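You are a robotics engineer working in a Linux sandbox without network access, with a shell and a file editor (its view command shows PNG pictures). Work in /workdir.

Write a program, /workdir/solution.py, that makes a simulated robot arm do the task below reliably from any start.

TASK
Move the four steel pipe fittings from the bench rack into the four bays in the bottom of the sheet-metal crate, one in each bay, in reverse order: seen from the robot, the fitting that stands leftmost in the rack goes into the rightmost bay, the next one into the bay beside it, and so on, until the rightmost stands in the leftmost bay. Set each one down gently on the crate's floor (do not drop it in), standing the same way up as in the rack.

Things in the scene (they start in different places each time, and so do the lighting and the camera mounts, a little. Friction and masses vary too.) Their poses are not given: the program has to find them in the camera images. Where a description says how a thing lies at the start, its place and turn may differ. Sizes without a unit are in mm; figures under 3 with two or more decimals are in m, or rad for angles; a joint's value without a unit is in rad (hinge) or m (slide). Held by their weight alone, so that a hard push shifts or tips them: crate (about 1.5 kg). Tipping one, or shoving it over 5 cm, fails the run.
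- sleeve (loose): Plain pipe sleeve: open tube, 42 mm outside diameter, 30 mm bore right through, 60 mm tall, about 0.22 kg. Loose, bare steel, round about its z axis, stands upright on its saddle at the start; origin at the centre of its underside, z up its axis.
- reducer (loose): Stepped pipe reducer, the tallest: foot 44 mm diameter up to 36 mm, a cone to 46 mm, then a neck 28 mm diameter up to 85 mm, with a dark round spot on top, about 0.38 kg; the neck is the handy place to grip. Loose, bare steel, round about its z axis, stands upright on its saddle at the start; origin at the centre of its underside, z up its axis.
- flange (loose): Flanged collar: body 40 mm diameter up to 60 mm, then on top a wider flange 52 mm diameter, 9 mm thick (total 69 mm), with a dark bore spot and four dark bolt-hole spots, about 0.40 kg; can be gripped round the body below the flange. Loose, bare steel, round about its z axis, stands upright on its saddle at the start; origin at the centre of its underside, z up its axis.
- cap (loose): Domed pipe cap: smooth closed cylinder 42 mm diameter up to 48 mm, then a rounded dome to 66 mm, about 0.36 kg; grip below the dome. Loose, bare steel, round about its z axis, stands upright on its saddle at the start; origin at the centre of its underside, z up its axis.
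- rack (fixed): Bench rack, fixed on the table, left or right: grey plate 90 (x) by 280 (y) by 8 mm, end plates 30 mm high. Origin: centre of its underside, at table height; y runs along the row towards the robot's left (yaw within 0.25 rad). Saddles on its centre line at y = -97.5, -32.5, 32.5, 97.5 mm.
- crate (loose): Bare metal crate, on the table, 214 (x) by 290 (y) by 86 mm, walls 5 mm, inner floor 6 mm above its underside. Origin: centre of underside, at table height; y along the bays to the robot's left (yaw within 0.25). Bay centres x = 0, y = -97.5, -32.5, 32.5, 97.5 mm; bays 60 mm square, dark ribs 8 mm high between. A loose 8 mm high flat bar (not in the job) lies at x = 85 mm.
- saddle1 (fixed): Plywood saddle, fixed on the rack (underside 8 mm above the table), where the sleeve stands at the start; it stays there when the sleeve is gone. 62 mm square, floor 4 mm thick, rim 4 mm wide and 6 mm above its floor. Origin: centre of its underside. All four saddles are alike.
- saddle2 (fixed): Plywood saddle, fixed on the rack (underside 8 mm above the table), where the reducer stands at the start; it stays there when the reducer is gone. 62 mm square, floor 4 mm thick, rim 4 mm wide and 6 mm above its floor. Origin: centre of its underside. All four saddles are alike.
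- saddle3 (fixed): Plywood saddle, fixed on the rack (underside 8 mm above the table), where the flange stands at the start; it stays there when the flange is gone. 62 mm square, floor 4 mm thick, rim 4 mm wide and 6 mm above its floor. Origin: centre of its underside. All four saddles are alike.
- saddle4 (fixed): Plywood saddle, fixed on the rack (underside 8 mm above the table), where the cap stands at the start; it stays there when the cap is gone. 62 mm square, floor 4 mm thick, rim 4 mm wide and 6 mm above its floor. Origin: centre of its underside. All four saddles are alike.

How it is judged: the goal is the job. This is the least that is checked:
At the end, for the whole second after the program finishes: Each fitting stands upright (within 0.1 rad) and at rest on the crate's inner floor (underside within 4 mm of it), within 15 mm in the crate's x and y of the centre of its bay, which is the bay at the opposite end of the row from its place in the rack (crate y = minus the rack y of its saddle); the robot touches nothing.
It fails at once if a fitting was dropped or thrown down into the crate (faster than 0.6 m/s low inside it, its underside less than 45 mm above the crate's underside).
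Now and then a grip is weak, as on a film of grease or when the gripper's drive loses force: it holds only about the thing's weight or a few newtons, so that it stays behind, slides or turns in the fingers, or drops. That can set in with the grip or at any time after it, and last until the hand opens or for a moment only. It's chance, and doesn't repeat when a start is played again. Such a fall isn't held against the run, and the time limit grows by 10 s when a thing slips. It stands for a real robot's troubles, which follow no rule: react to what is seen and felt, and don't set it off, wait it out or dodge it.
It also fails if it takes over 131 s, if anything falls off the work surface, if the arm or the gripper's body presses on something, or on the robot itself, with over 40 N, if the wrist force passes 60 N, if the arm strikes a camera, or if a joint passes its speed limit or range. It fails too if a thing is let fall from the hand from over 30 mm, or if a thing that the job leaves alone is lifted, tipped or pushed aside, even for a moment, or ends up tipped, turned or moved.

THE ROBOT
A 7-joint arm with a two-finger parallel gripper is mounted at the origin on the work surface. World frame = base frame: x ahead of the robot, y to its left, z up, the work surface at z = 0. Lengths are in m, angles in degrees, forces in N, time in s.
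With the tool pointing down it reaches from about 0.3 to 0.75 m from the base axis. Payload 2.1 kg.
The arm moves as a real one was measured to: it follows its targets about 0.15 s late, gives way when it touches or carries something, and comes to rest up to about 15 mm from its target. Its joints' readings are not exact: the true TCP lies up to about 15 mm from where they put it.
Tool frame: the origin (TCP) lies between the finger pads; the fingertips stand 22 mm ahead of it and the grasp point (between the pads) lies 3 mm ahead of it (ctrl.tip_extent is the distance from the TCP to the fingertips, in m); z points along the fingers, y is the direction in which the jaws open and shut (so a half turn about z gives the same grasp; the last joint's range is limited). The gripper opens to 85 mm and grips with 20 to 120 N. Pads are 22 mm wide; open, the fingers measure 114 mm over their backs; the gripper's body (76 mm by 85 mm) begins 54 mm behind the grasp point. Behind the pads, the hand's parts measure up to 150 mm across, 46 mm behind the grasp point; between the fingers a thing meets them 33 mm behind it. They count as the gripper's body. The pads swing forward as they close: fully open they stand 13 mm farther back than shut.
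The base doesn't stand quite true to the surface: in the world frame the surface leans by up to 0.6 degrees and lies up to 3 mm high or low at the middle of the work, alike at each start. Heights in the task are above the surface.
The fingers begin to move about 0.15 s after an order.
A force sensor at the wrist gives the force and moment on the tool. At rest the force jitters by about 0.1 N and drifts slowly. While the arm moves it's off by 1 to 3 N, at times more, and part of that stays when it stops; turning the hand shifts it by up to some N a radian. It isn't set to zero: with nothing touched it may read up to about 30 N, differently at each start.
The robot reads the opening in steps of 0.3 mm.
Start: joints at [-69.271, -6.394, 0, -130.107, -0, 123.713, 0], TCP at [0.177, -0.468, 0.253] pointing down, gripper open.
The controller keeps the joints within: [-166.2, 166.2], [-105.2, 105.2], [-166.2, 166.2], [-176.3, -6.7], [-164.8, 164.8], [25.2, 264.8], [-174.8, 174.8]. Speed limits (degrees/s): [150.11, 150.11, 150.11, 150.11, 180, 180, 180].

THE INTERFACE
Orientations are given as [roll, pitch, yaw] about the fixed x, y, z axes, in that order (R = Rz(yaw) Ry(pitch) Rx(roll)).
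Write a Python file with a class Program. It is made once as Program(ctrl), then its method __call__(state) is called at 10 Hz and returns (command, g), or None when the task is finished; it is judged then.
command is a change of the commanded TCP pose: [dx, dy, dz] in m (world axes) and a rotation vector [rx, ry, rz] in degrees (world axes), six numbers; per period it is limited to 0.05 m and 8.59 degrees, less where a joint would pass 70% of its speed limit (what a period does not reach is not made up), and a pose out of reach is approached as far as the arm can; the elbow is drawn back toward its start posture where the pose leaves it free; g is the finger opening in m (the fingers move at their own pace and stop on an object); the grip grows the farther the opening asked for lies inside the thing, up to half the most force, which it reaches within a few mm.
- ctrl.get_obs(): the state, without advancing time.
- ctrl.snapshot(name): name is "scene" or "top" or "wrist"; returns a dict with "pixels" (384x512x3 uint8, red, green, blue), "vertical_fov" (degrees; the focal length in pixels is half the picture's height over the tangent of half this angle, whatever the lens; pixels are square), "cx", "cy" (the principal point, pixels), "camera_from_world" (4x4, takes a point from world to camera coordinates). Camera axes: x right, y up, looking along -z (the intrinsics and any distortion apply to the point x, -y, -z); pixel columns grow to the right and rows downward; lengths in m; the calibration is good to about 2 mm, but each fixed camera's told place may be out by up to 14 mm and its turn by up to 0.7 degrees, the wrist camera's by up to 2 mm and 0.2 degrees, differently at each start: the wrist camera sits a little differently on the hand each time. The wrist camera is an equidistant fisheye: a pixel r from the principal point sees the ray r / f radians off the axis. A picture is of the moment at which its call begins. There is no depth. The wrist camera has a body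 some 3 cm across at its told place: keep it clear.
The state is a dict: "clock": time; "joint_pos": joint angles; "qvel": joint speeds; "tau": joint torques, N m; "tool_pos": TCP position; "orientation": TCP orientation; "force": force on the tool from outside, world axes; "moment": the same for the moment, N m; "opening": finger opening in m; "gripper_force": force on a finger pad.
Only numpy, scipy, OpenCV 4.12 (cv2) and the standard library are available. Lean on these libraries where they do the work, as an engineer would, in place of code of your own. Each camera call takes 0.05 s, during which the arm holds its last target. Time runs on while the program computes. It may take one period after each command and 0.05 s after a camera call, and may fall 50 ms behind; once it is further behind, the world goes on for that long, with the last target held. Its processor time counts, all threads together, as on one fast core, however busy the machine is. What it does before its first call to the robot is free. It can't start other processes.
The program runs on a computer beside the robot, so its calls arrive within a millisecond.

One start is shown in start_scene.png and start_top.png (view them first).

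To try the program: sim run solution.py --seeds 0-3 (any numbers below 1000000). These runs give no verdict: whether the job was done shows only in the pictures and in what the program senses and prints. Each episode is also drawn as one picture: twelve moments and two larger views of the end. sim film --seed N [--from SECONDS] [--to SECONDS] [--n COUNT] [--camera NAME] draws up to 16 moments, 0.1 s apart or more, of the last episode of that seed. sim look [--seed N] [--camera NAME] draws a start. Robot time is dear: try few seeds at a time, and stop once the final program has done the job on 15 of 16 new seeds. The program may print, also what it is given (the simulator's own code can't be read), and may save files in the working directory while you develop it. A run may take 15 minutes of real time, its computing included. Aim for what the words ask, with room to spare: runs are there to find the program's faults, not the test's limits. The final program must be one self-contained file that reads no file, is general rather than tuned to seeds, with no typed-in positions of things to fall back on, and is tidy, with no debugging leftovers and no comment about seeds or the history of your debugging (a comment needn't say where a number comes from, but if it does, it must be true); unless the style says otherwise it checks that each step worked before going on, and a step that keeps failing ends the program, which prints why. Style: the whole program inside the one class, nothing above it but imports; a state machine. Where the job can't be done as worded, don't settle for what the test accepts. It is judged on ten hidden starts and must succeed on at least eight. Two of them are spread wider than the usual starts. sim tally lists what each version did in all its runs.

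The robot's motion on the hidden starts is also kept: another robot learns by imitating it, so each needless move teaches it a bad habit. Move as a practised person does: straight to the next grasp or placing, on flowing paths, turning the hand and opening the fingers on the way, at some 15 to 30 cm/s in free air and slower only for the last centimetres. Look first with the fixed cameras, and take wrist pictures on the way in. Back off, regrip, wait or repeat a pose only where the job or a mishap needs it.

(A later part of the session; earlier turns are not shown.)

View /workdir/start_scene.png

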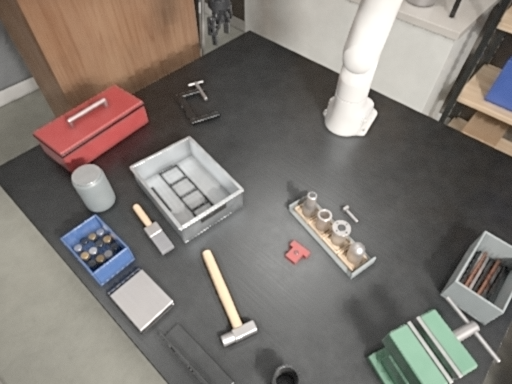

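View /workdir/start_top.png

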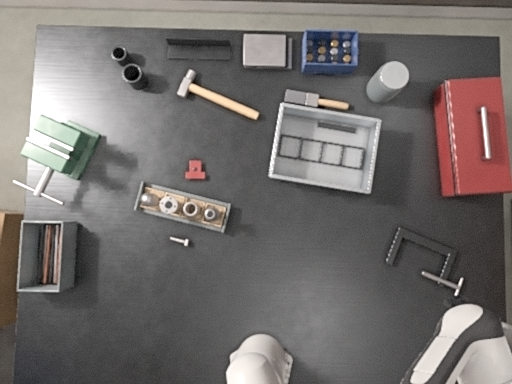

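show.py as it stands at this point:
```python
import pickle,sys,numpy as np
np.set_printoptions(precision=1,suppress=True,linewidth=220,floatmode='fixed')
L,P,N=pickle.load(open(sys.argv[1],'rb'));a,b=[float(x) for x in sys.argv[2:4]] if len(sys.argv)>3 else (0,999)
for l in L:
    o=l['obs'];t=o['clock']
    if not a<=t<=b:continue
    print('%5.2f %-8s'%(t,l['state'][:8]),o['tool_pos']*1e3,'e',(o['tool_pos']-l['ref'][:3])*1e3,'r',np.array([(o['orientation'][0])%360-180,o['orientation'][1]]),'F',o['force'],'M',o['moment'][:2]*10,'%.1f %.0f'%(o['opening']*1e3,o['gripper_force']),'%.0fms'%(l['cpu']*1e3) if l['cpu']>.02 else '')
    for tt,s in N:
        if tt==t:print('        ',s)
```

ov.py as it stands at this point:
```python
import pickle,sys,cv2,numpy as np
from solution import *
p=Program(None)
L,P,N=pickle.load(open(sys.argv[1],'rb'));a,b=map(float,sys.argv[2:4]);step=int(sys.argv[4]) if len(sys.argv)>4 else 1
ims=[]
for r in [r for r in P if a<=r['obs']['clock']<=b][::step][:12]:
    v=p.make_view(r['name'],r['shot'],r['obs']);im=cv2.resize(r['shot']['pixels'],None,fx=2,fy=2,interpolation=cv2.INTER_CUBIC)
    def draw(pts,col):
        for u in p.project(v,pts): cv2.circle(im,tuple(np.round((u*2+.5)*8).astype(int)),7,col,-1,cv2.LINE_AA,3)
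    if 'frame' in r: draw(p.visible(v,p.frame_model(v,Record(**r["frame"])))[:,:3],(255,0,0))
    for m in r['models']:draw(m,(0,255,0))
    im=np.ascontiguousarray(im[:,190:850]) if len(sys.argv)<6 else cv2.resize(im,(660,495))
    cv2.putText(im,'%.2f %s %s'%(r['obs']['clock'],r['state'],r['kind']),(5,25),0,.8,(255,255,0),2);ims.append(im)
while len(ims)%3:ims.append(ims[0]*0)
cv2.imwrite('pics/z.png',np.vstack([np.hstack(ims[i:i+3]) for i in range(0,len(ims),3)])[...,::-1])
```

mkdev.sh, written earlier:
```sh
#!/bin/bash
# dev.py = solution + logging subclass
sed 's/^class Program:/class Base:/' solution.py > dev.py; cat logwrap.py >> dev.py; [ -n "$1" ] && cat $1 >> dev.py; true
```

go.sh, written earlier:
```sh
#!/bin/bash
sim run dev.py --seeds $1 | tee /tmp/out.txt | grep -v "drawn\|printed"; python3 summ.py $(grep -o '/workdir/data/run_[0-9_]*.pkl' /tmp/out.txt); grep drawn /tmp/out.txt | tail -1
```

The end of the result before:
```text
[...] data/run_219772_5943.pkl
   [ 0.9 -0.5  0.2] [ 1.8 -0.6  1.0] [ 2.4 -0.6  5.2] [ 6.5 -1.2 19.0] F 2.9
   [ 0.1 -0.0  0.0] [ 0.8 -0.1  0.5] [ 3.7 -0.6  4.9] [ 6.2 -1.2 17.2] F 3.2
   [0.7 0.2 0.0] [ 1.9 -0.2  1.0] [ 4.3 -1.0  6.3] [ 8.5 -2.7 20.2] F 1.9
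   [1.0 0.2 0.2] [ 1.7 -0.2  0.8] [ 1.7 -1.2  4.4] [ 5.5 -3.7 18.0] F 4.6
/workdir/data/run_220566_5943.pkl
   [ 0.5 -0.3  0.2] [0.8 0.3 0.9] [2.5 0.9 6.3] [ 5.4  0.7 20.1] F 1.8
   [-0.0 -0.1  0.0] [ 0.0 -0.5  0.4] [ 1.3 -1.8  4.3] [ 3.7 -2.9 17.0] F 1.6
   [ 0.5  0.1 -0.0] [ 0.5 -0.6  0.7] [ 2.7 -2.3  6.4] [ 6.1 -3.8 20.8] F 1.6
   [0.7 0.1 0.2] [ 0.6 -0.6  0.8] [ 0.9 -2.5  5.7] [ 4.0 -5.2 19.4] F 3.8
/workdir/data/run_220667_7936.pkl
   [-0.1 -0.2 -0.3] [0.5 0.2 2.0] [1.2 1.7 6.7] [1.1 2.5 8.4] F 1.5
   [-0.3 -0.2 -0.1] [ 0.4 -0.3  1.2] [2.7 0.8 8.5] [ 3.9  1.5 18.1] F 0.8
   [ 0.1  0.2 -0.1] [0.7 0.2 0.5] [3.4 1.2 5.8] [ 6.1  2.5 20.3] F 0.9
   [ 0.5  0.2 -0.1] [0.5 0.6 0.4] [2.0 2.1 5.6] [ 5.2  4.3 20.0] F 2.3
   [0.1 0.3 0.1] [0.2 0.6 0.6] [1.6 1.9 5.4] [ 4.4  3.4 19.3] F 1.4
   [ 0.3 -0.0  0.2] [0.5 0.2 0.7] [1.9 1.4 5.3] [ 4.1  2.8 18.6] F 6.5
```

```bash
cd /workdir && python3 show.py data/run_220667_7936.pkl 5.3 11.6; sim tally | tail -3
```

```text
 5.33 grip     [590.3 417.1  77.4] e [ 3.1  1.7 -1.7] r [-0.1 -0.9] F [-1.8 -5.6  5.7] M [ 0.9 -1.3] 65.8 0 
 5.42 grip     [590.1 417.6  77.0] e [ 2.8  2.2 -2.1] r [-0.2 -0.9] F [-3.1 -8.3 17.7] M [-6.5  0.0] 51.2 17 
 5.53 lift     [590.8 418.0  77.8] e [ 3.5  2.5 -3.9] r [-0.1 -0.9] F [-2.5 -5.1  2.0] M [ 0.8 -0.6] 49.8 63 
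 5.62 lift     [590.8 418.0  77.6] e [  3.6   2.5 -12.2] r [-0.2 -0.9] F [-3.0 -6.1  7.1] M [-1.5  2.1] 49.8 63 
 5.72 lower    [590.7 417.7  77.5] e [  3.0   0.7 -11.8] r [-0.2 -0.9] F [-1.4 -5.0  4.2] M [ 1.4 -2.6] 51.5 11 
 5.83 touch    [591.2 418.2  79.9] e [ 3.5  1.2 -5.9] r [-0.2 -0.8] F [-3.1 -5.6  5.0] M [ 0.7 -0.3] 51.5 8 
 5.92 touch    [592.0 419.6  84.6] e [4.3 2.6 2.3] r [-0.0 -0.5] F [-3.2 -5.3  5.1] M [0.5 0.2] 51.5 7 
 6.03 touch    [591.9 420.5  86.2] e [4.2 3.5 7.4] r [ 0.1 -0.5] F [-2.6 -5.5  6.0] M [0.1 0.4] 51.5 7 
 6.12 touch    [591.3 419.6  84.7] e [3.5 2.6 9.4] r [ 0.1 -0.7] F [-0.9 -5.0  5.4] M [ 1.4 -3.9] 51.5 7 
 6.22 touch    [590.5 417.3  82.2] e [ 2.7  0.3 10.4] r [-0.0 -1.0] F [-0.9 -5.0  5.7] M [ 1.1 -4.4] 51.5 7 
 6.33 touch    [589.1 415.4  79.3] e [ 1.4 -1.6 11.0] r [-0.2 -1.3] F [-0.7 -6.0  6.2] M [ 0.7 -4.1] 51.5 8 
 6.42 touch    [587.8 414.4  76.2] e [ 0.1 -2.6 11.4] r [-0.2 -1.4] F [-1.0 -5.4  6.2] M [ 0.6 -4.1] 51.5 8 
 6.53 touch    [586.6 414.0  73.4] e [-1.1 -3.0 12.2] r [-0.2 -1.4] F [-1.2 -4.9  6.5] M [ 0.5 -4.0] 51.5 8 
 6.62 touch    [585.7 413.9  70.8] e [-2.1 -3.1 13.0] r [-0.2 -1.5] F [-0.4 -5.5  6.1] M [ 0.3 -3.8] 51.5 8 
 6.72 release  [585.3 414.0  67.4] e [-2.5 -3.0  7.3] r [-0.2 -1.5] F [-0.7 -5.0  6.0] M [ 0.4 -3.9] 51.5 8 
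 6.83 release  [585.2 414.1  63.2] e [-2.6 -2.9  0.8] r [-0.2 -1.5] F [-1.0 -5.5  5.5] M [ 0.4 -3.8] 51.5 6 
 6.92 release  [584.8 414.2  60.1] e [-3.0 -2.8 -2.3] r [-0.3 -1.5] F [-2.1 -5.4  4.8] M [ 0.8 -1.4] 57.3 0 
 7.03 regrip   [584.3 415.1  60.0] e [-3.5 -1.9 -2.4] r [-0.4 -1.4] F [-1.5 -5.1  5.2] M [ 0.9 -1.4] 71.5 0 
 7.12 regrip   [584.1 415.7  60.1] e [-3.7 -1.3 -2.3] r [-0.4 -1.4] F [-2.1 -5.4  5.4] M [ 1.0 -1.3] 84.4 0 
 7.22 descend  [584.5 415.8  60.3] e [-2.9 -1.0 -4.1] r [-0.4 -1.4] F [-2.0 -5.3  5.0] M [ 0.9 -1.5] 85.1 0 64ms
         fit rack [566.3 317.9   4.9] [ -0.1  -0.1 -12. ] 0.42
         align flange rack regrip [ 0.  -1.3  0. ] 0.54 102
 7.38 descend  [585.9 416.0  61.5] e [-0.5  0.0 -9.1] r [-0.3 -1.2] F [-1.9 -5.4  5.5] M [ 0.8 -1.4] 85.1 0 
 7.47 descend  [586.8 416.5  62.4] e [  1.2   1.3 -14.3] r [-0.2 -1.1] F [-2.1 -5.6  5.2] M [ 0.8 -1.5] 85.1 0 
 7.58 descend  [588.0 417.5  65.0] e [  2.8   2.5 -13.8] r [-0.0 -0.9] F [-2.0 -5.2  4.2] M [ 0.8 -1.3] 85.1 0 
 7.67 descend  [589.7 418.7  70.4] e [ 4.4  3.7 -8.4] r [ 0.2 -0.6] F [-2.2 -5.5  4.9] M [ 0.8 -1.4] 85.1 0 
 7.78 descend  [591.4 419.9  76.4] e [ 6.2  5.0 -2.3] r [ 0.5 -0.3] F [-2.5 -5.5  5.2] M [ 0.7 -1.3] 85.1 0 
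 7.88 descend  [592.1 420.4  79.3] e [6.9 5.4 0.5] r [ 0.7 -0.1] F [-1.7 -5.3  5.8] M [ 0.7 -1.4] 85.1 0 
 7.97 descend  [591.1 419.6  78.5] e [ 5.9  4.6 -0.3] r [ 0.6 -0.2] F [-1.9 -5.4  5.1] M [ 0.7 -1.2] 85.1 0 
 8.07 descend  [589.3 418.2  76.7] e [ 4.1  3.3 -2.1] r [ 0.4 -0.4] F [-1.9 -5.5  5.2] M [ 0.6 -1.1] 85.1 0 
 8.18 grip     [587.8 417.0  76.0] e [ 2.6  2.1 -2.8] r [ 0.3 -0.6] F [-1.9 -5.2  5.3] M [ 0.6 -1.3] 85.1 0 
 8.28 grip     [586.9 416.2  76.7] e [ 1.7  1.3 -2.1] r [ 0.2 -0.6] F [-2.0 -5.3  5.2] M [ 0.7 -1.3] 85.1 0 
 8.38 grip     [586.4 415.8  77.9] e [ 1.2  0.8 -0.9] r [ 0.2 -0.6] F [-2.0 -5.2  5.3] M [ 0.7 -1.1] 79.3 0 
 8.47 grip     [586.0 415.5  78.5] e [ 0.8  0.5 -0.3] r [ 0.2 -0.7] F [-1.8 -5.3  5.2] M [ 0.7 -1.3] 65.8 0 
 8.57 grip     [585.7 415.2  78.4] e [ 0.5  0.3 -0.4] r [ 0.2 -0.7] F [-3.2 -6.1 19.5] M [-0.6  2.7] 51.2 17 
 8.68 lift     [585.5 415.0  79.2] e [ 0.3  0.1 -2.3] r [ 0.2 -0.7] F [-1.7 -5.1  3.1] M [ 1.0 -1.6] 49.8 62 
 8.78 lift     [585.1 414.9  78.9] e [ -0.1  -0.1 -10.7] r [ 0.2 -0.7] F [-1.9 -5.0  5.4] M [ 1.1 -1.9] 49.8 63 
 8.88 lift     [585.2 414.8  79.1] e [  0.0  -0.1 -24.1] r [ 0.2 -0.7] F [-1.9 -5.0  2.4] M [ 1.3 -1.6] 49.8 61 
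 8.97 lower    [585.8 414.8  80.4] e [  0.7  -0.2 -20.1] r [ 0.3 -0.7] F [-2.7 -5.4  0.7] M [ 0.4 -0.8] 50.5 38 
 9.07 lower    [588.2 415.8  87.7] e [ 3.2  0.7 -5.1] r [ 0.7 -0.3] F [-2.3 -5.7  1.3] M [ 0.6 -1.6] 50.5 36 
 9.18 lower    [589.4 416.5  97.3] e [4.9 1.7 7.2] r [0.9 0.0] F [-2.7 -5.1  4.2] M [ 0.6 -1.5] 50.5 29 
 9.28 release  [589.4 416.9  99.9] e [5.0 2.2 7.4] r [1.0 0.1] F [-0.8 -5.5  7.4] M [ 0.0 -5.0] 50.2 25 
 9.38 release  [589.1 416.3  99.3] e [4.8 1.6 4.4] r [ 1.0 -0.1] F [-0.0 -4.9  8.7] M [ 1.9 -5.9] 49.8 38 
 9.47 release  [588.4 416.1  98.5] e [4.1 1.4 3.6] r [ 0.9 -0.1] F [-1.8 -5.3  5.4] M [ 0.2 -0.7] 55.6 0 
 9.57 regrip   [586.5 415.8  96.7] e [2.2 1.1 1.7] r [ 0.7 -0.3] F [-2.1 -5.3  5.1] M [ 0.5 -0.9] 69.8 0 
 9.68 regrip   [586.2 416.0  96.6] e [1.9 1.3 1.6] r [ 0.7 -0.3] F [-1.8 -4.9  5.6] M [ 0.8 -1.3] 83.1 0 
 9.78 descend  [586.2 415.9  96.5] e [1.4 0.8 3.5] r [ 0.7 -0.3] F [-1.8 -5.2  5.6] M [ 0.8 -1.2] 85.1 0 70ms
         fit rack [566.5 317.2   5.9] [ -0.1  -0.1 -12.1] 0.52
         align flange rack regrip [3.3 4.3 0. ] 0.47 128
 9.93 descend  [585.9 415.6  96.0] e [-0.7 -1.1  8.7] r [ 0.6 -0.3] F [-1.6 -5.4  5.4] M [ 0.6 -1.1] 85.1 0 
10.03 descend  [585.4 415.2  95.4] e [-2.9 -2.9 13.7] r [ 0.6 -0.4] F [-1.7 -5.2  5.5] M [ 0.8 -1.2] 85.1 0 
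10.12 descend  [584.2 414.4  93.6] e [-4.8 -4.2 13.9] r [ 0.5 -0.6] F [-2.5 -5.7  6.0] M [ 0.6 -1.1] 85.1 0 
10.22 descend  [582.8 413.6  90.0] e [-6.1 -5.0 10.2] r [ 0.2 -0.8] F [-2.9 -5.7  5.8] M [ 0.7 -1.1] 85.1 0 
10.32 descend  [581.3 412.7  84.9] e [-7.6 -5.9  5.2] r [-0.0 -1.1] F [-2.0 -5.7  5.2] M [ 0.8 -1.3] 85.1 0 
10.43 descend  [580.6 412.1  81.7] e [-8.4 -6.5  1.9] r [-0.2 -1.3] F [-1.7 -5.4  4.8] M [ 0.8 -1.3] 85.1 0 
10.53 descend  [581.7 412.8  81.5] e [-7.3 -5.8  1.7] r [-0.1 -1.2] F [-2.3 -5.3  5.2] M [ 0.7 -1.3] 85.1 0 
10.62 descend  [583.8 414.4  82.4] e [-5.1 -4.2  2.6] r [ 0.1 -1.0] F [-2.5 -5.6  5.3] M [ 0.8 -1.3] 85.1 0 
10.72 grip     [585.8 416.0  82.6] e [-3.1 -2.6  2.9] r [ 0.2 -0.9] F [-2.1 -5.2  5.1] M [ 0.8 -1.4] 85.1 0 
10.82 grip     [587.2 417.1  81.8] e [-1.7 -1.4  2.0] r [ 0.3 -0.8] F [-2.2 -4.9  5.3] M [ 0.7 -1.3] 85.1 0 
10.93 grip     [588.0 417.8  80.6] e [-1.0 -0.8  0.9] r [ 0.3 -0.8] F [-1.8 -5.3  5.0] M [ 0.8 -1.4] 79.3 0 
11.03 grip     [588.3 418.1  80.1] e [-0.6 -0.5  0.4] r [ 0.3 -0.8] F [-2.1 -5.5  5.3] M [ 0.7 -1.2] 65.8 0 
11.12 grip     [588.8 418.2  80.4] e [-0.2 -0.4  0.6] r [ 0.3 -0.7] F [-4.8 -5.4 16.4] M [1.8 6.5] 51.2 16 
11.22 lift     [589.4 418.9  81.0] e [ 0.4  0.3 -1.5] r [ 0.4 -0.6] F [-1.7 -5.3  3.2] M [ 0.7 -1.8] 49.8 62 
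11.32 lift     [589.4 419.0  80.8] e [ 0.4  0.4 -9.8] r [ 0.4 -0.6] F [-1.9 -5.1  6.1] M [ 0.7 -1.1] 49.8 63 
11.43 lift     [589.5 419.0  80.9] e [  0.5   0.4 -23.4] r [ 0.4 -0.6] F [-2.7 -5.4  4.7] M [0.6 0.5] 49.8 63 
11.53 lift     [590.1 419.0  81.5] e [  1.2   0.4 -41.9] r [ 0.4 -0.6] F [-2.7 -5.6  1.3] M [ 0.4 -0.8] 49.8 63 
version 10, dev.py: 1 runs, on seeds 11; peak wrist force 13 N, highest fall 0 mm, largest shift of a thing to be left alone 0 mm
version 11, dev.py: 2 runs, on seeds 11,19; peak wrist force 9 N, highest fall 0 mm, largest shift of a thing to be left alone 0 mm
The program as it stands hasn't run.
```

```bash
cd /workdir && python3 - <<'E'
import pickle,glob,numpy as np
hi=[];de=[]
for f in sorted(glob.glob('data/run_219*.pkl')+glob.glob('data/run_22*.pkl')):
    L,P,N=pickle.load(open(f,'rb'));ld=[];u=None
    for a,l in zip(L,L[1:]):
        o=l['obs']
        if l['state']=='lower':
            if a['state']!='lower':ld=[]
            if len(ld)>2:hi.append(o['force'][2]-np.median(ld[-8:]))
            ld.append(o['force'][2])
        elif l['state']=='touch' and o['tool_pos'][2]-l['zexp']>.014 and ld: hi.append(o['force'][2]-np.median(ld[-8:]))
        if l['state']=='descend':
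            if a['state']!='descend':u=o['force']
            de.append(np.linalg.norm(o['force']-u))
print(len(hi),np.sort(hi)[-8:].round(1),np.sort(de)[-5:].round(1))
E
grep -n "def lower" -A32 solution.py; grep -n "def is_touching" -A16 solution.py
```

```text
308 [1.5 1.5 1.5 1.6 1.7 1.7 1.8 2. ] [3.9 4.  4.1 4.6 4.6]
216:    def lower(self):
217-        """Come down to a centimetre above the floor, ready for an early touch."""
218-        if self.ticks == 0:
219-            self.loaded, self.bumped = [], False
220-        if self.is_lost():
221-            return self.lose()
222-        if self.ticks > 2 and self.is_touching(7.0):
223-            return self.land()
224-        self.loaded.append(self.force[2])
225-        if self.tcp[2] - self.set_down_position()[2] > 0.06 and self.look_due():
226-            self.sight_load(True)
227-        goal = self.set_down_position()
228-        self.steer(goal, min(goal[2] + 0.011, self.ref[2]), speed=0.18)
229-        if len(self.plan) <= 1 and self.tcp[2] < goal[2] + 0.04:
230-            return self.touch
231-
232-    def touch(self):
233-        """Creep down until the floor is felt, or a weak grip has let the hand slide past it."""
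234-        if self.is_lost():
235-            return self.lose()
236-        if self.is_touching(4.5) or self.tcp[2] < self.set_down_position()[2] - 0.009:
237-            return self.land()
238-        self.plan = np.array([[0, 0, -self.CREEP * self.PERIOD, 0, 0]])
239-
240-    def release(self):
241-        """Stop pressing and open the fingers."""
242-        job = self.job
243-        if self.ticks == 0:
244-            self.steer(z=max(self.ref[2], self.tcp[2] - 0.005))
245-            self.opening = self.grasp.opening if self.target is self.origin else min(self.grasp.width + 0.033, 0.085)
246-        if self.obs["opening"] > self.grasp.width + 0.006:
247-            job.frame, job.local, job.axis = self.target.frame, self.target.local, self.target.axis
248-            return self.regrip if self.target is self.origin else self.withdraw
328:    def is_touching(self, threshold):
329-        return self.force[2] - np.median(self.loaded[-8:] or self.force[2]) > threshold
330-
331-    def land(self):
332-        """The load has met something: let go, unless that is well above the floor."""
333-        self.halt()
334-        early = 0.0 if self.target is self.origin else self.tcp[2] - self.set_down_position()[2]
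335-        if early > 0.04:
336-            return self.give_up(f"something is in the way where the {self.job.kind} should go")
337-        if early > 0.0065 and self.target.frame is self.crate and not self.bumped:
338-            self.bumped = True
339-            return self.recentre
340-        return self.release
341-
342-    def lose(self):
343-        """The fingers have closed on nothing: work out where to look, and what the fall may have hit."""
344-        print(f"The {self.job.kind} slipped from the fingers.")
```

```bash
cd /workdir && python3 - <<'E'
s=open('solution.py').read()
a='''        """Creep down until the floor is felt, or a weak grip has let the hand slide past it."""
        if self.is_lost():
            return self.lose()
        if self.is_touching(4.5) or self.tcp[2] < self.set_down_position()[2] - 0.009:
'''
b='''        """Creep down until the floor is felt; a weak grip slides instead, so it goes by the height."""
        if self.is_lost():
            return self.lose()
        reach = 0.009 if self.obs["gripper_force"] > self.FIRM else 0.0
        if self.is_touching(4.5) or self.tcp[2] < self.set_down_position()[2] - reach:
'''
assert a in s
open('solution.py','w').write(s.replace(a,b))
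E
cat ex3.py; (echo "INJ={1:.5}"; cat ex3.py) > /tmp/ex.py; ./mkdev.sh /tmp/ex.py; ./go.sh 20,21
```

```text

class Program(Program):
    """injects drops: (fitting index, fraction of the way left)"""
    def __call__(s, obs):
        r=super().__call__(obs)
        if r is None: return r
        if not hasattr(s,'inj'): s.inj=dict(INJ); s.left=0
        if s.state==s.carry:
            i=[f is s.job for f in s.fittings].index(True)
            d=s.away(s.base(s.target)); d0=np.linalg.norm((s.base(s.target)-s.base(s.origin))[:2])
            if i in s.inj and d<s.inj[i]*d0+.05: del s.inj[i]; s.left=2; s.note('DROP',s.job.kind,s.tcp*1e3)
        if s.left>0: s.left-=1; return r[0], s.grasp.width+.006
        return r
    def is_weak(s):
        return super().is_weak() and not any(n[1][:4]=='DROP' and s.obs['clock']-n[0]<1 for n in s.N)
seed 20: ran (17.92 s, 0.47 s of it while the program computed)
  peaks (forces smoothed over 0.04 s; joint_speed as a share of its limit): {'wrist_N': 9.58, 'joint_speed': 0.32}
    The reducer slipped from the fingers.
    Stopped: there is no room for the fingers round the reducer.
    log /workdir/data/run_220784_8138.pkl
seed 21: ran (68.74 s, 1.24 s of it while the program computed)
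  peaks (forces smoothed over 0.04 s; joint_speed as a share of its limit): {'wrist_N': 8.46, 'joint_speed': 0.64}
    The reducer slipped from the fingers.
    All four fittings stand in their bays.
    log /workdir/data/run_220998_4673.pkl
2 run
/workdir/data/run_220784_8138.pkl 16.6 s
   appro@0.0 desce@2.9 grip@4.1 lift@4.5 carry@5.0 lower@7.2 touch@8.1 relea@8.7 withd@9.0 appro@9.6 desce@11.5 grip@12.6 lift@13.0 carry@13.5 recov@15.2 inspe@15.3 appro@16.1 ended@16.6
   grip [ 3.5 -0.4 -3.1] [ 0.4 -0.4  2.0]  set [0.4 0.1 3.3]
   DONE cap [ 0.1 -2.1 -0. ]
   14.6 DROP reducer [545.  -62.3 195. ]
   16.1 FIND True [ 568.3 -208.5    0. ] crate [ 674.  -264.3   33.6] [-31.3  94.7  -8. ]
   min align [(0.46, 'cap', 'rack'), (0.47, 'cap', 'rack'), (0.47, 'reducer', 'crate')] min fit [0.41, 0.46, 0.48] max cpu 1831
   WEAK [(14.8, 'carry', 0, 33), (14.9, 'carry', 0, 34), (15.0, 'carry', 0, 28), (15.2, 'carry', 0, 13)]
/workdir/data/run_220998_4673.pkl 67.4 s
   appro@0.0 desce@2.3 grip@3.3 lift@3.7 carry@4.2 lower@5.4 touch@6.4 relea@7.0 withd@7.3 appro@7.8 desce@9.3 grip@10.3 lift@10.7 carry@11.2 recov@12.8 inspe@12.9 searc@13.7 inspe@17.0 appro@19.5 desce@20.5 grip@21.8 lift@22.2 carry@22.8 lower@25.0 touch@26.1 relea@26.7 withd@27.0 inspe@27.6 appro@29.4 desce@31.3 grip@32.7 lift@33.1 carry@33.8 lower@36.5 touch@37.6 relea@38.0 withd@38.3 appro@38.7 desce@41.1 grip@42.1 lift@42.5 carry@43.1 lower@46.4 touch@47.4 relea@48.1 withd@48.4 appro@48.8 desce@50.8 grip@52.0 lift@52.5 carry@53.0 lower@55.1 touch@56.1 relea@56.7 withd@57.0 appro@57.5 desce@59.8 grip@61.0 lift@61.4 carry@61.9 lower@64.5 touch@65.5 relea@66.1 withd@66.4 finis@67.0 ended@67.4
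   grip [ 1.4 -2.8 -0.9] [ 2.2 -0.4  1.5] [ 0.5 -0.2 -1.0] [ 1.0  4.4 -1.0] [ 0.4  2.1 -0.4] [3.2 1.0 0.7] [ 2.6 -0.2  0.4]  set [-0.1 -0.2  3.6] [1.5 1.7 2.0] [1.4 1.3 8.0] [-0.4  0.3 -1.3] [ 0.6 -0.9  1.9] [ 0.8 -1.4  1.4]
   DONE cap [ 3.2 -4.5 -0. ] DONE reducer [2.1 1.7 0. ] DONE cap [ 3.  -7.3 -0. ] DONE flange [ 3.1 -4.2 -0.1] DONE sleeve [ 4.3 -1.2 -0. ]
   12.2 DROP reducer [564.7 -86.3 191.8]
   13.7 FIND False [539.4  52.7   0. ] rack [ 589.9 -231.8   17.4] [  0.   0. 100.]
   17.0 CHANGES [[ 504.  -88.   20.]
 [ 468. -160.   20.]]
   19.5 FIND True [504. -88.  20.] table [512.9 -68.9  28. ] [-47.3 -87.6  -9.2]
   29.4 FIND True [210.7 328.2  24.8] table [183.2 350.1  24.8] [ 86.  -50.9   1.4]
   min align [(0.31, 'sleeve', 'rack'), (0.45, 'cap', 'crate'), (0.46, 'sleeve', 'rack')] min fit [0.38, 0.44, 0.47] max cpu 1904
   WEAK [(12.4, 'carry', 0, 33), (12.5, 'carry', 0, 34), (12.7, 'carry', 0, 21), (12.8, 'carry', 0, 13)]
seed 21 drawn, picture: /workdir/pics/film_48_21.png
```

View /workdir/pics/film_48_20.png

View /workdir/pics/film_48_21.png

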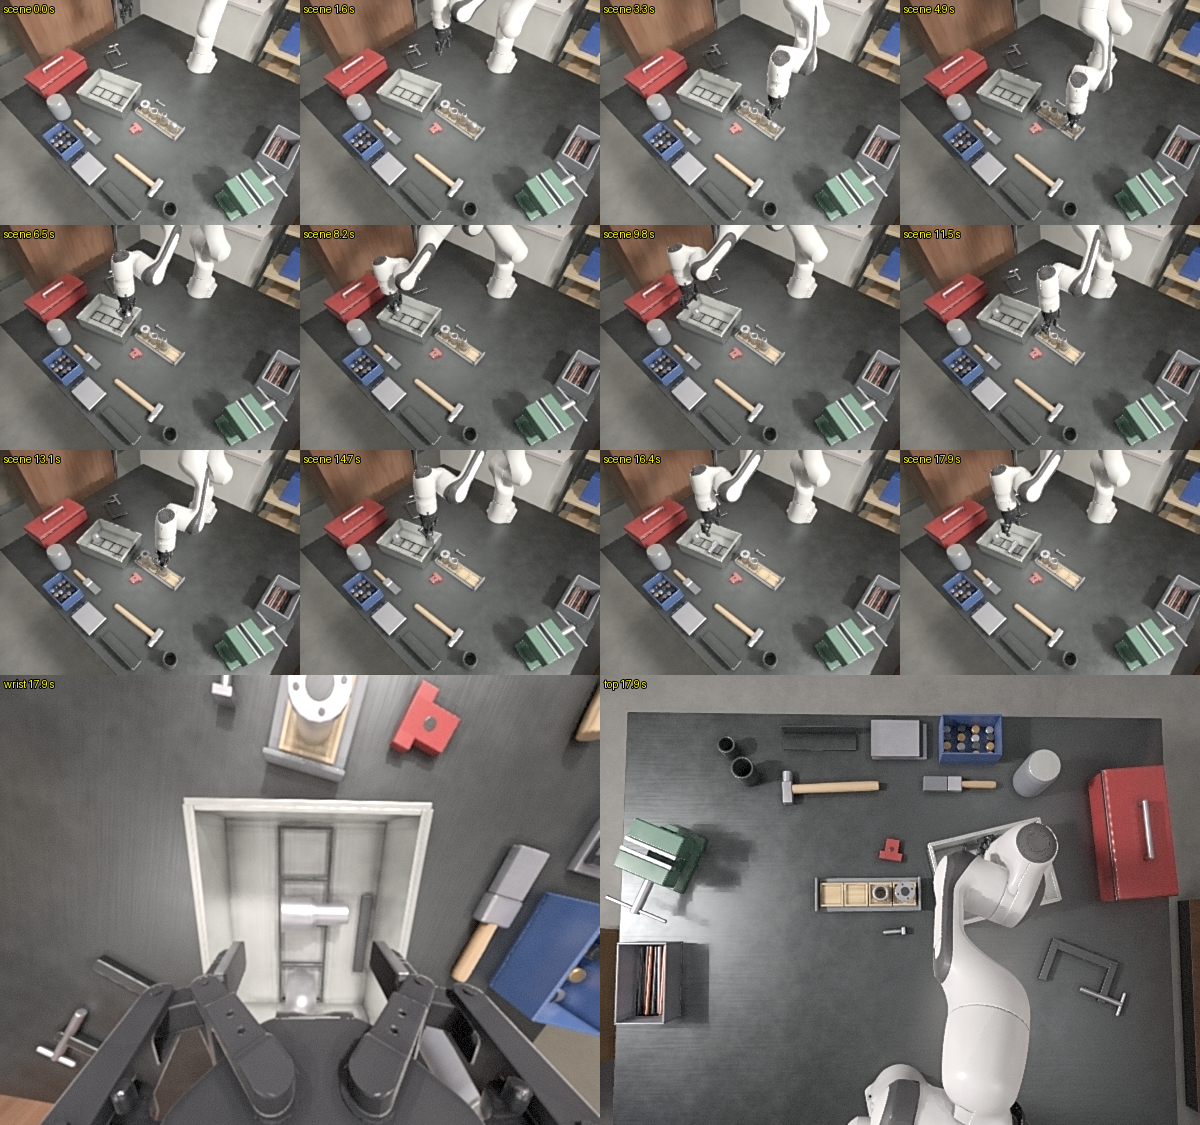

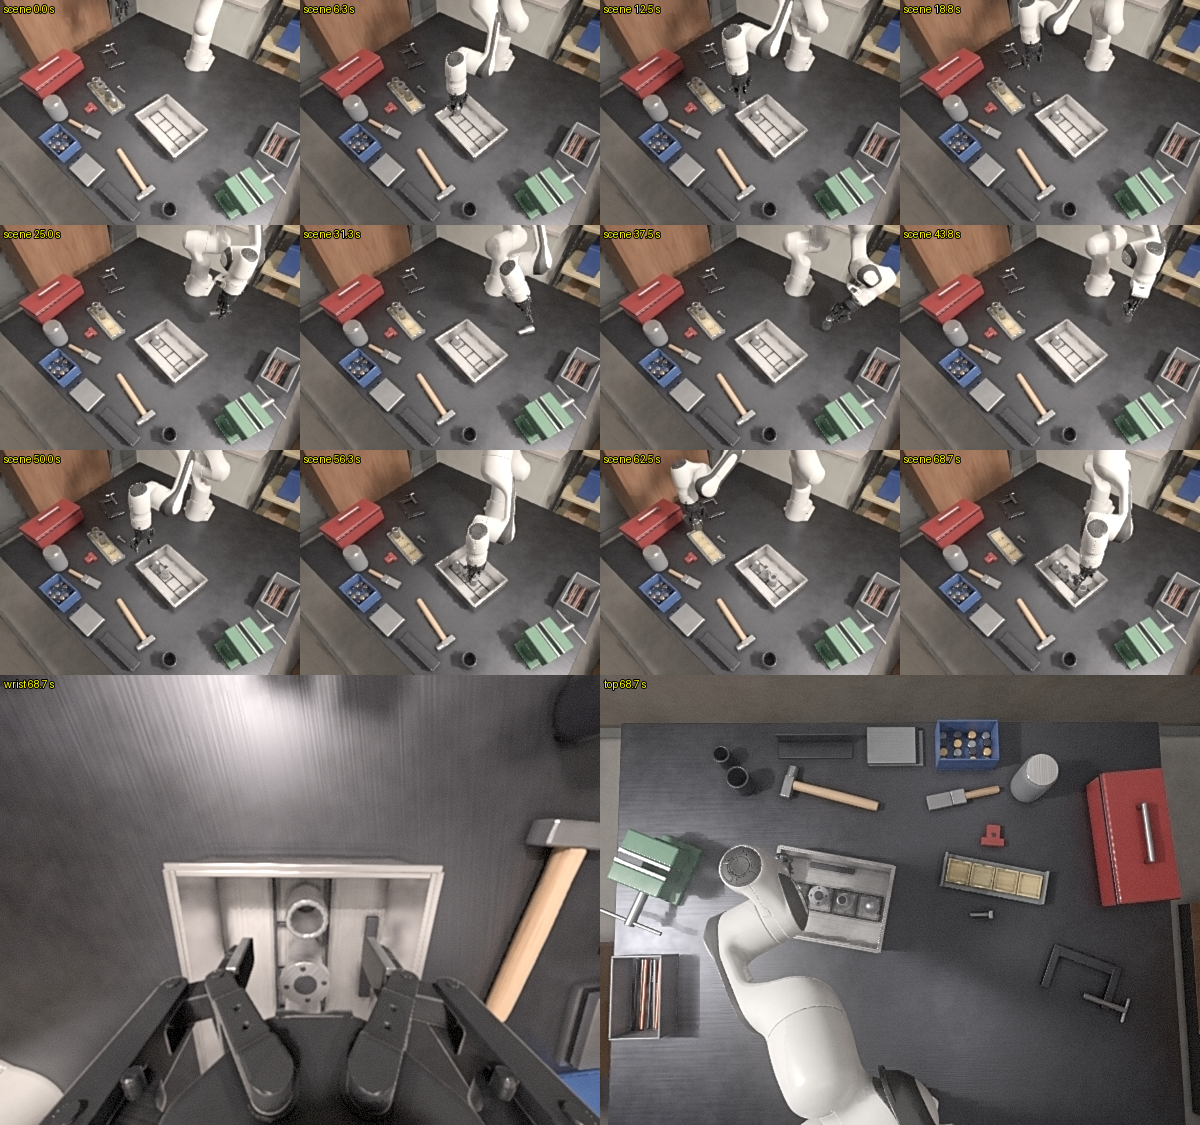

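```bash
cd /workdir && cat t12.py | head -50; python3 show.py data/run_220784_8138.pkl 15.2 17 | cut -c1-200; python3 ov.py data/run_220784_8138.pkl 15.5 17 1
```

View /workdir/pics/z.png

```text
import pickle,glob,sys,time,collections
from solution import *
np.set_printoptions(precision=1,suppress=True,linewidth=200)
p=Program(None);rng=np.random.default_rng(0);G=collections.defaultdict(list);T=[]
for f in sorted(glob.glob('data/run_*.pkl')):
    if f[-8:-4] in('4662','3023','5828'):continue
    L,P,N=pickle.load(open(f,'rb'))
    for r in P:
        if 'frame' not in r or r['frame']['score']<.35 or r['obs']['clock']>25 or (f[-8:-4]=='8505' and r['obs']['clock']<10):continue
        v=p.make_view('wrist',r['shot'],r['obs']);fr=r['frame'];E=[];S=[]
        front=[]
        if r['state'] in('carry','lower'):front=[(r['kind'],v.tcp+v.hand[:,2]*(p.KINDS[r['kind']].grip+.003),p.UP)]
        for dy in(-.013,-.007,0,.007,.013):
            g=Record(name=fr['name'],pos=fr['pos']+(rng.uniform(-.005,.005),dy,rng.uniform(-.005,.005)),R=p.turn(p.yaw(Record(**fr))+rng.uniform(-.03,.03)),locked=False)
            t=time.time();o=p.fit_frame(v,g,front);T.append(time.time()-t)
            if o is None:continue
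            E.append((o.pos-fr['pos'])*1e3);S.append(o.score)
        if not E:continue
        E=np.array(E);G[fr['name']].append((np.ptp(E[:,1]),np.median(E[:,1]),min(S)))
        if np.ptp(E[:,1])>4 or abs(np.median(E[:,1]))>3:print(f[-8:-4],r['obs']['clock'],fr['name'],r['state'],E[:,1],np.array(S)*100)
for k in G:print(k,len(G[k]),np.percentile(np.array(G[k])*(1,1,100),[0,5,50,95,100],axis=0).T)
print(np.mean(T))
15.27 inspect  [ 571.3 -228.4  197.7] e [-7.7 17.0  3.5] r [ 0.8 -2.2] F [ 6.2 -1.4 -0.1] M [ 0.1 -0.3] 12.9 0 
15.37 inspect  [ 575.4 -245.0  196.8] e [-1.6 -6.2  6.3] r [ 0.8 -2.2] F [ 6.0 -2.8  2.2] M [-1.4 -0.5] 19.0 0 
15.47 inspect  [ 578.5 -251.4  194.3] e [  4.6 -23.4   9.8] r [ 0.6 -2.1] F [ 5.8 -2.8  1.7] M [-1.6 -0.4] 33.9 0 
15.57 inspect  [ 580.7 -245.5  190.3] e [  9.9 -28.3  11.9] r [ 0.3 -1.8] F [ 5.6 -1.2  0.2] M [-0.5 -0.3] 48.8 0 
15.67 inspect  [ 582.1 -233.9  186.1] e [ 13.2 -23.2  11.3] r [ 0.1 -1.3] F [ 6.9 -2.2  0.9] M [-0.2 -1.1] 63.4 0 
15.77 inspect  [ 579.7 -221.9  179.1] e [ 11.4 -13.4   5.4] r [-0.5 -0.6] F [ 5.8 -1.1  0.9] M [ 0.3 -0.8] 77.3 0 
15.87 inspect  [ 575.2 -212.6  172.3] e [ 6.9 -4.1 -1.4] r [-1.2  0.1] F [5.8 0.3 0.2] M [ 0.6 -0.6] 85.1 0 
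15.97 inspect  [ 571.7 -208.7  169.6] e [ 3.4 -0.1 -4.1] r [-1.4  0.3] F [ 5.7 -0.6  0.7] M [ 0.3 -0.8] 85.1 0 
16.07 approach [ 569.9 -208.2  171.0] e [ 1.6  0.4 -2.7] r [-1.3  0.3] F [ 5.2 -0.5  0.2] M [-0.2 -0.8] 85.1 0 1831ms
         fit none
         locate rack [524.6  68.4   0. ] 0.29
         fit none
         fit crate [ 576.2 -252.9    3. ] [-0.5  0.1 14.5] 0.48
         FIND True [ 568.3 -208.5    0. ] crate [ 674.  -264.3   33.6] [-31.3  94.7  -8. ]
16.57 ended    [ 567.9 -207.8  175.0] e [-0.4  0.7  1.3] r [-1.1  0.3] F [ 5.6 -1.2  1.2] M [-0.2 -0.8] 85.1 0 147ms
         fit crate [ 576.2 -252.9    2.9] [-0.4  0.1 14.5] 0.48
         align reducer crate approach [ 0.3 -2.7  0. ] 0.47 54
```

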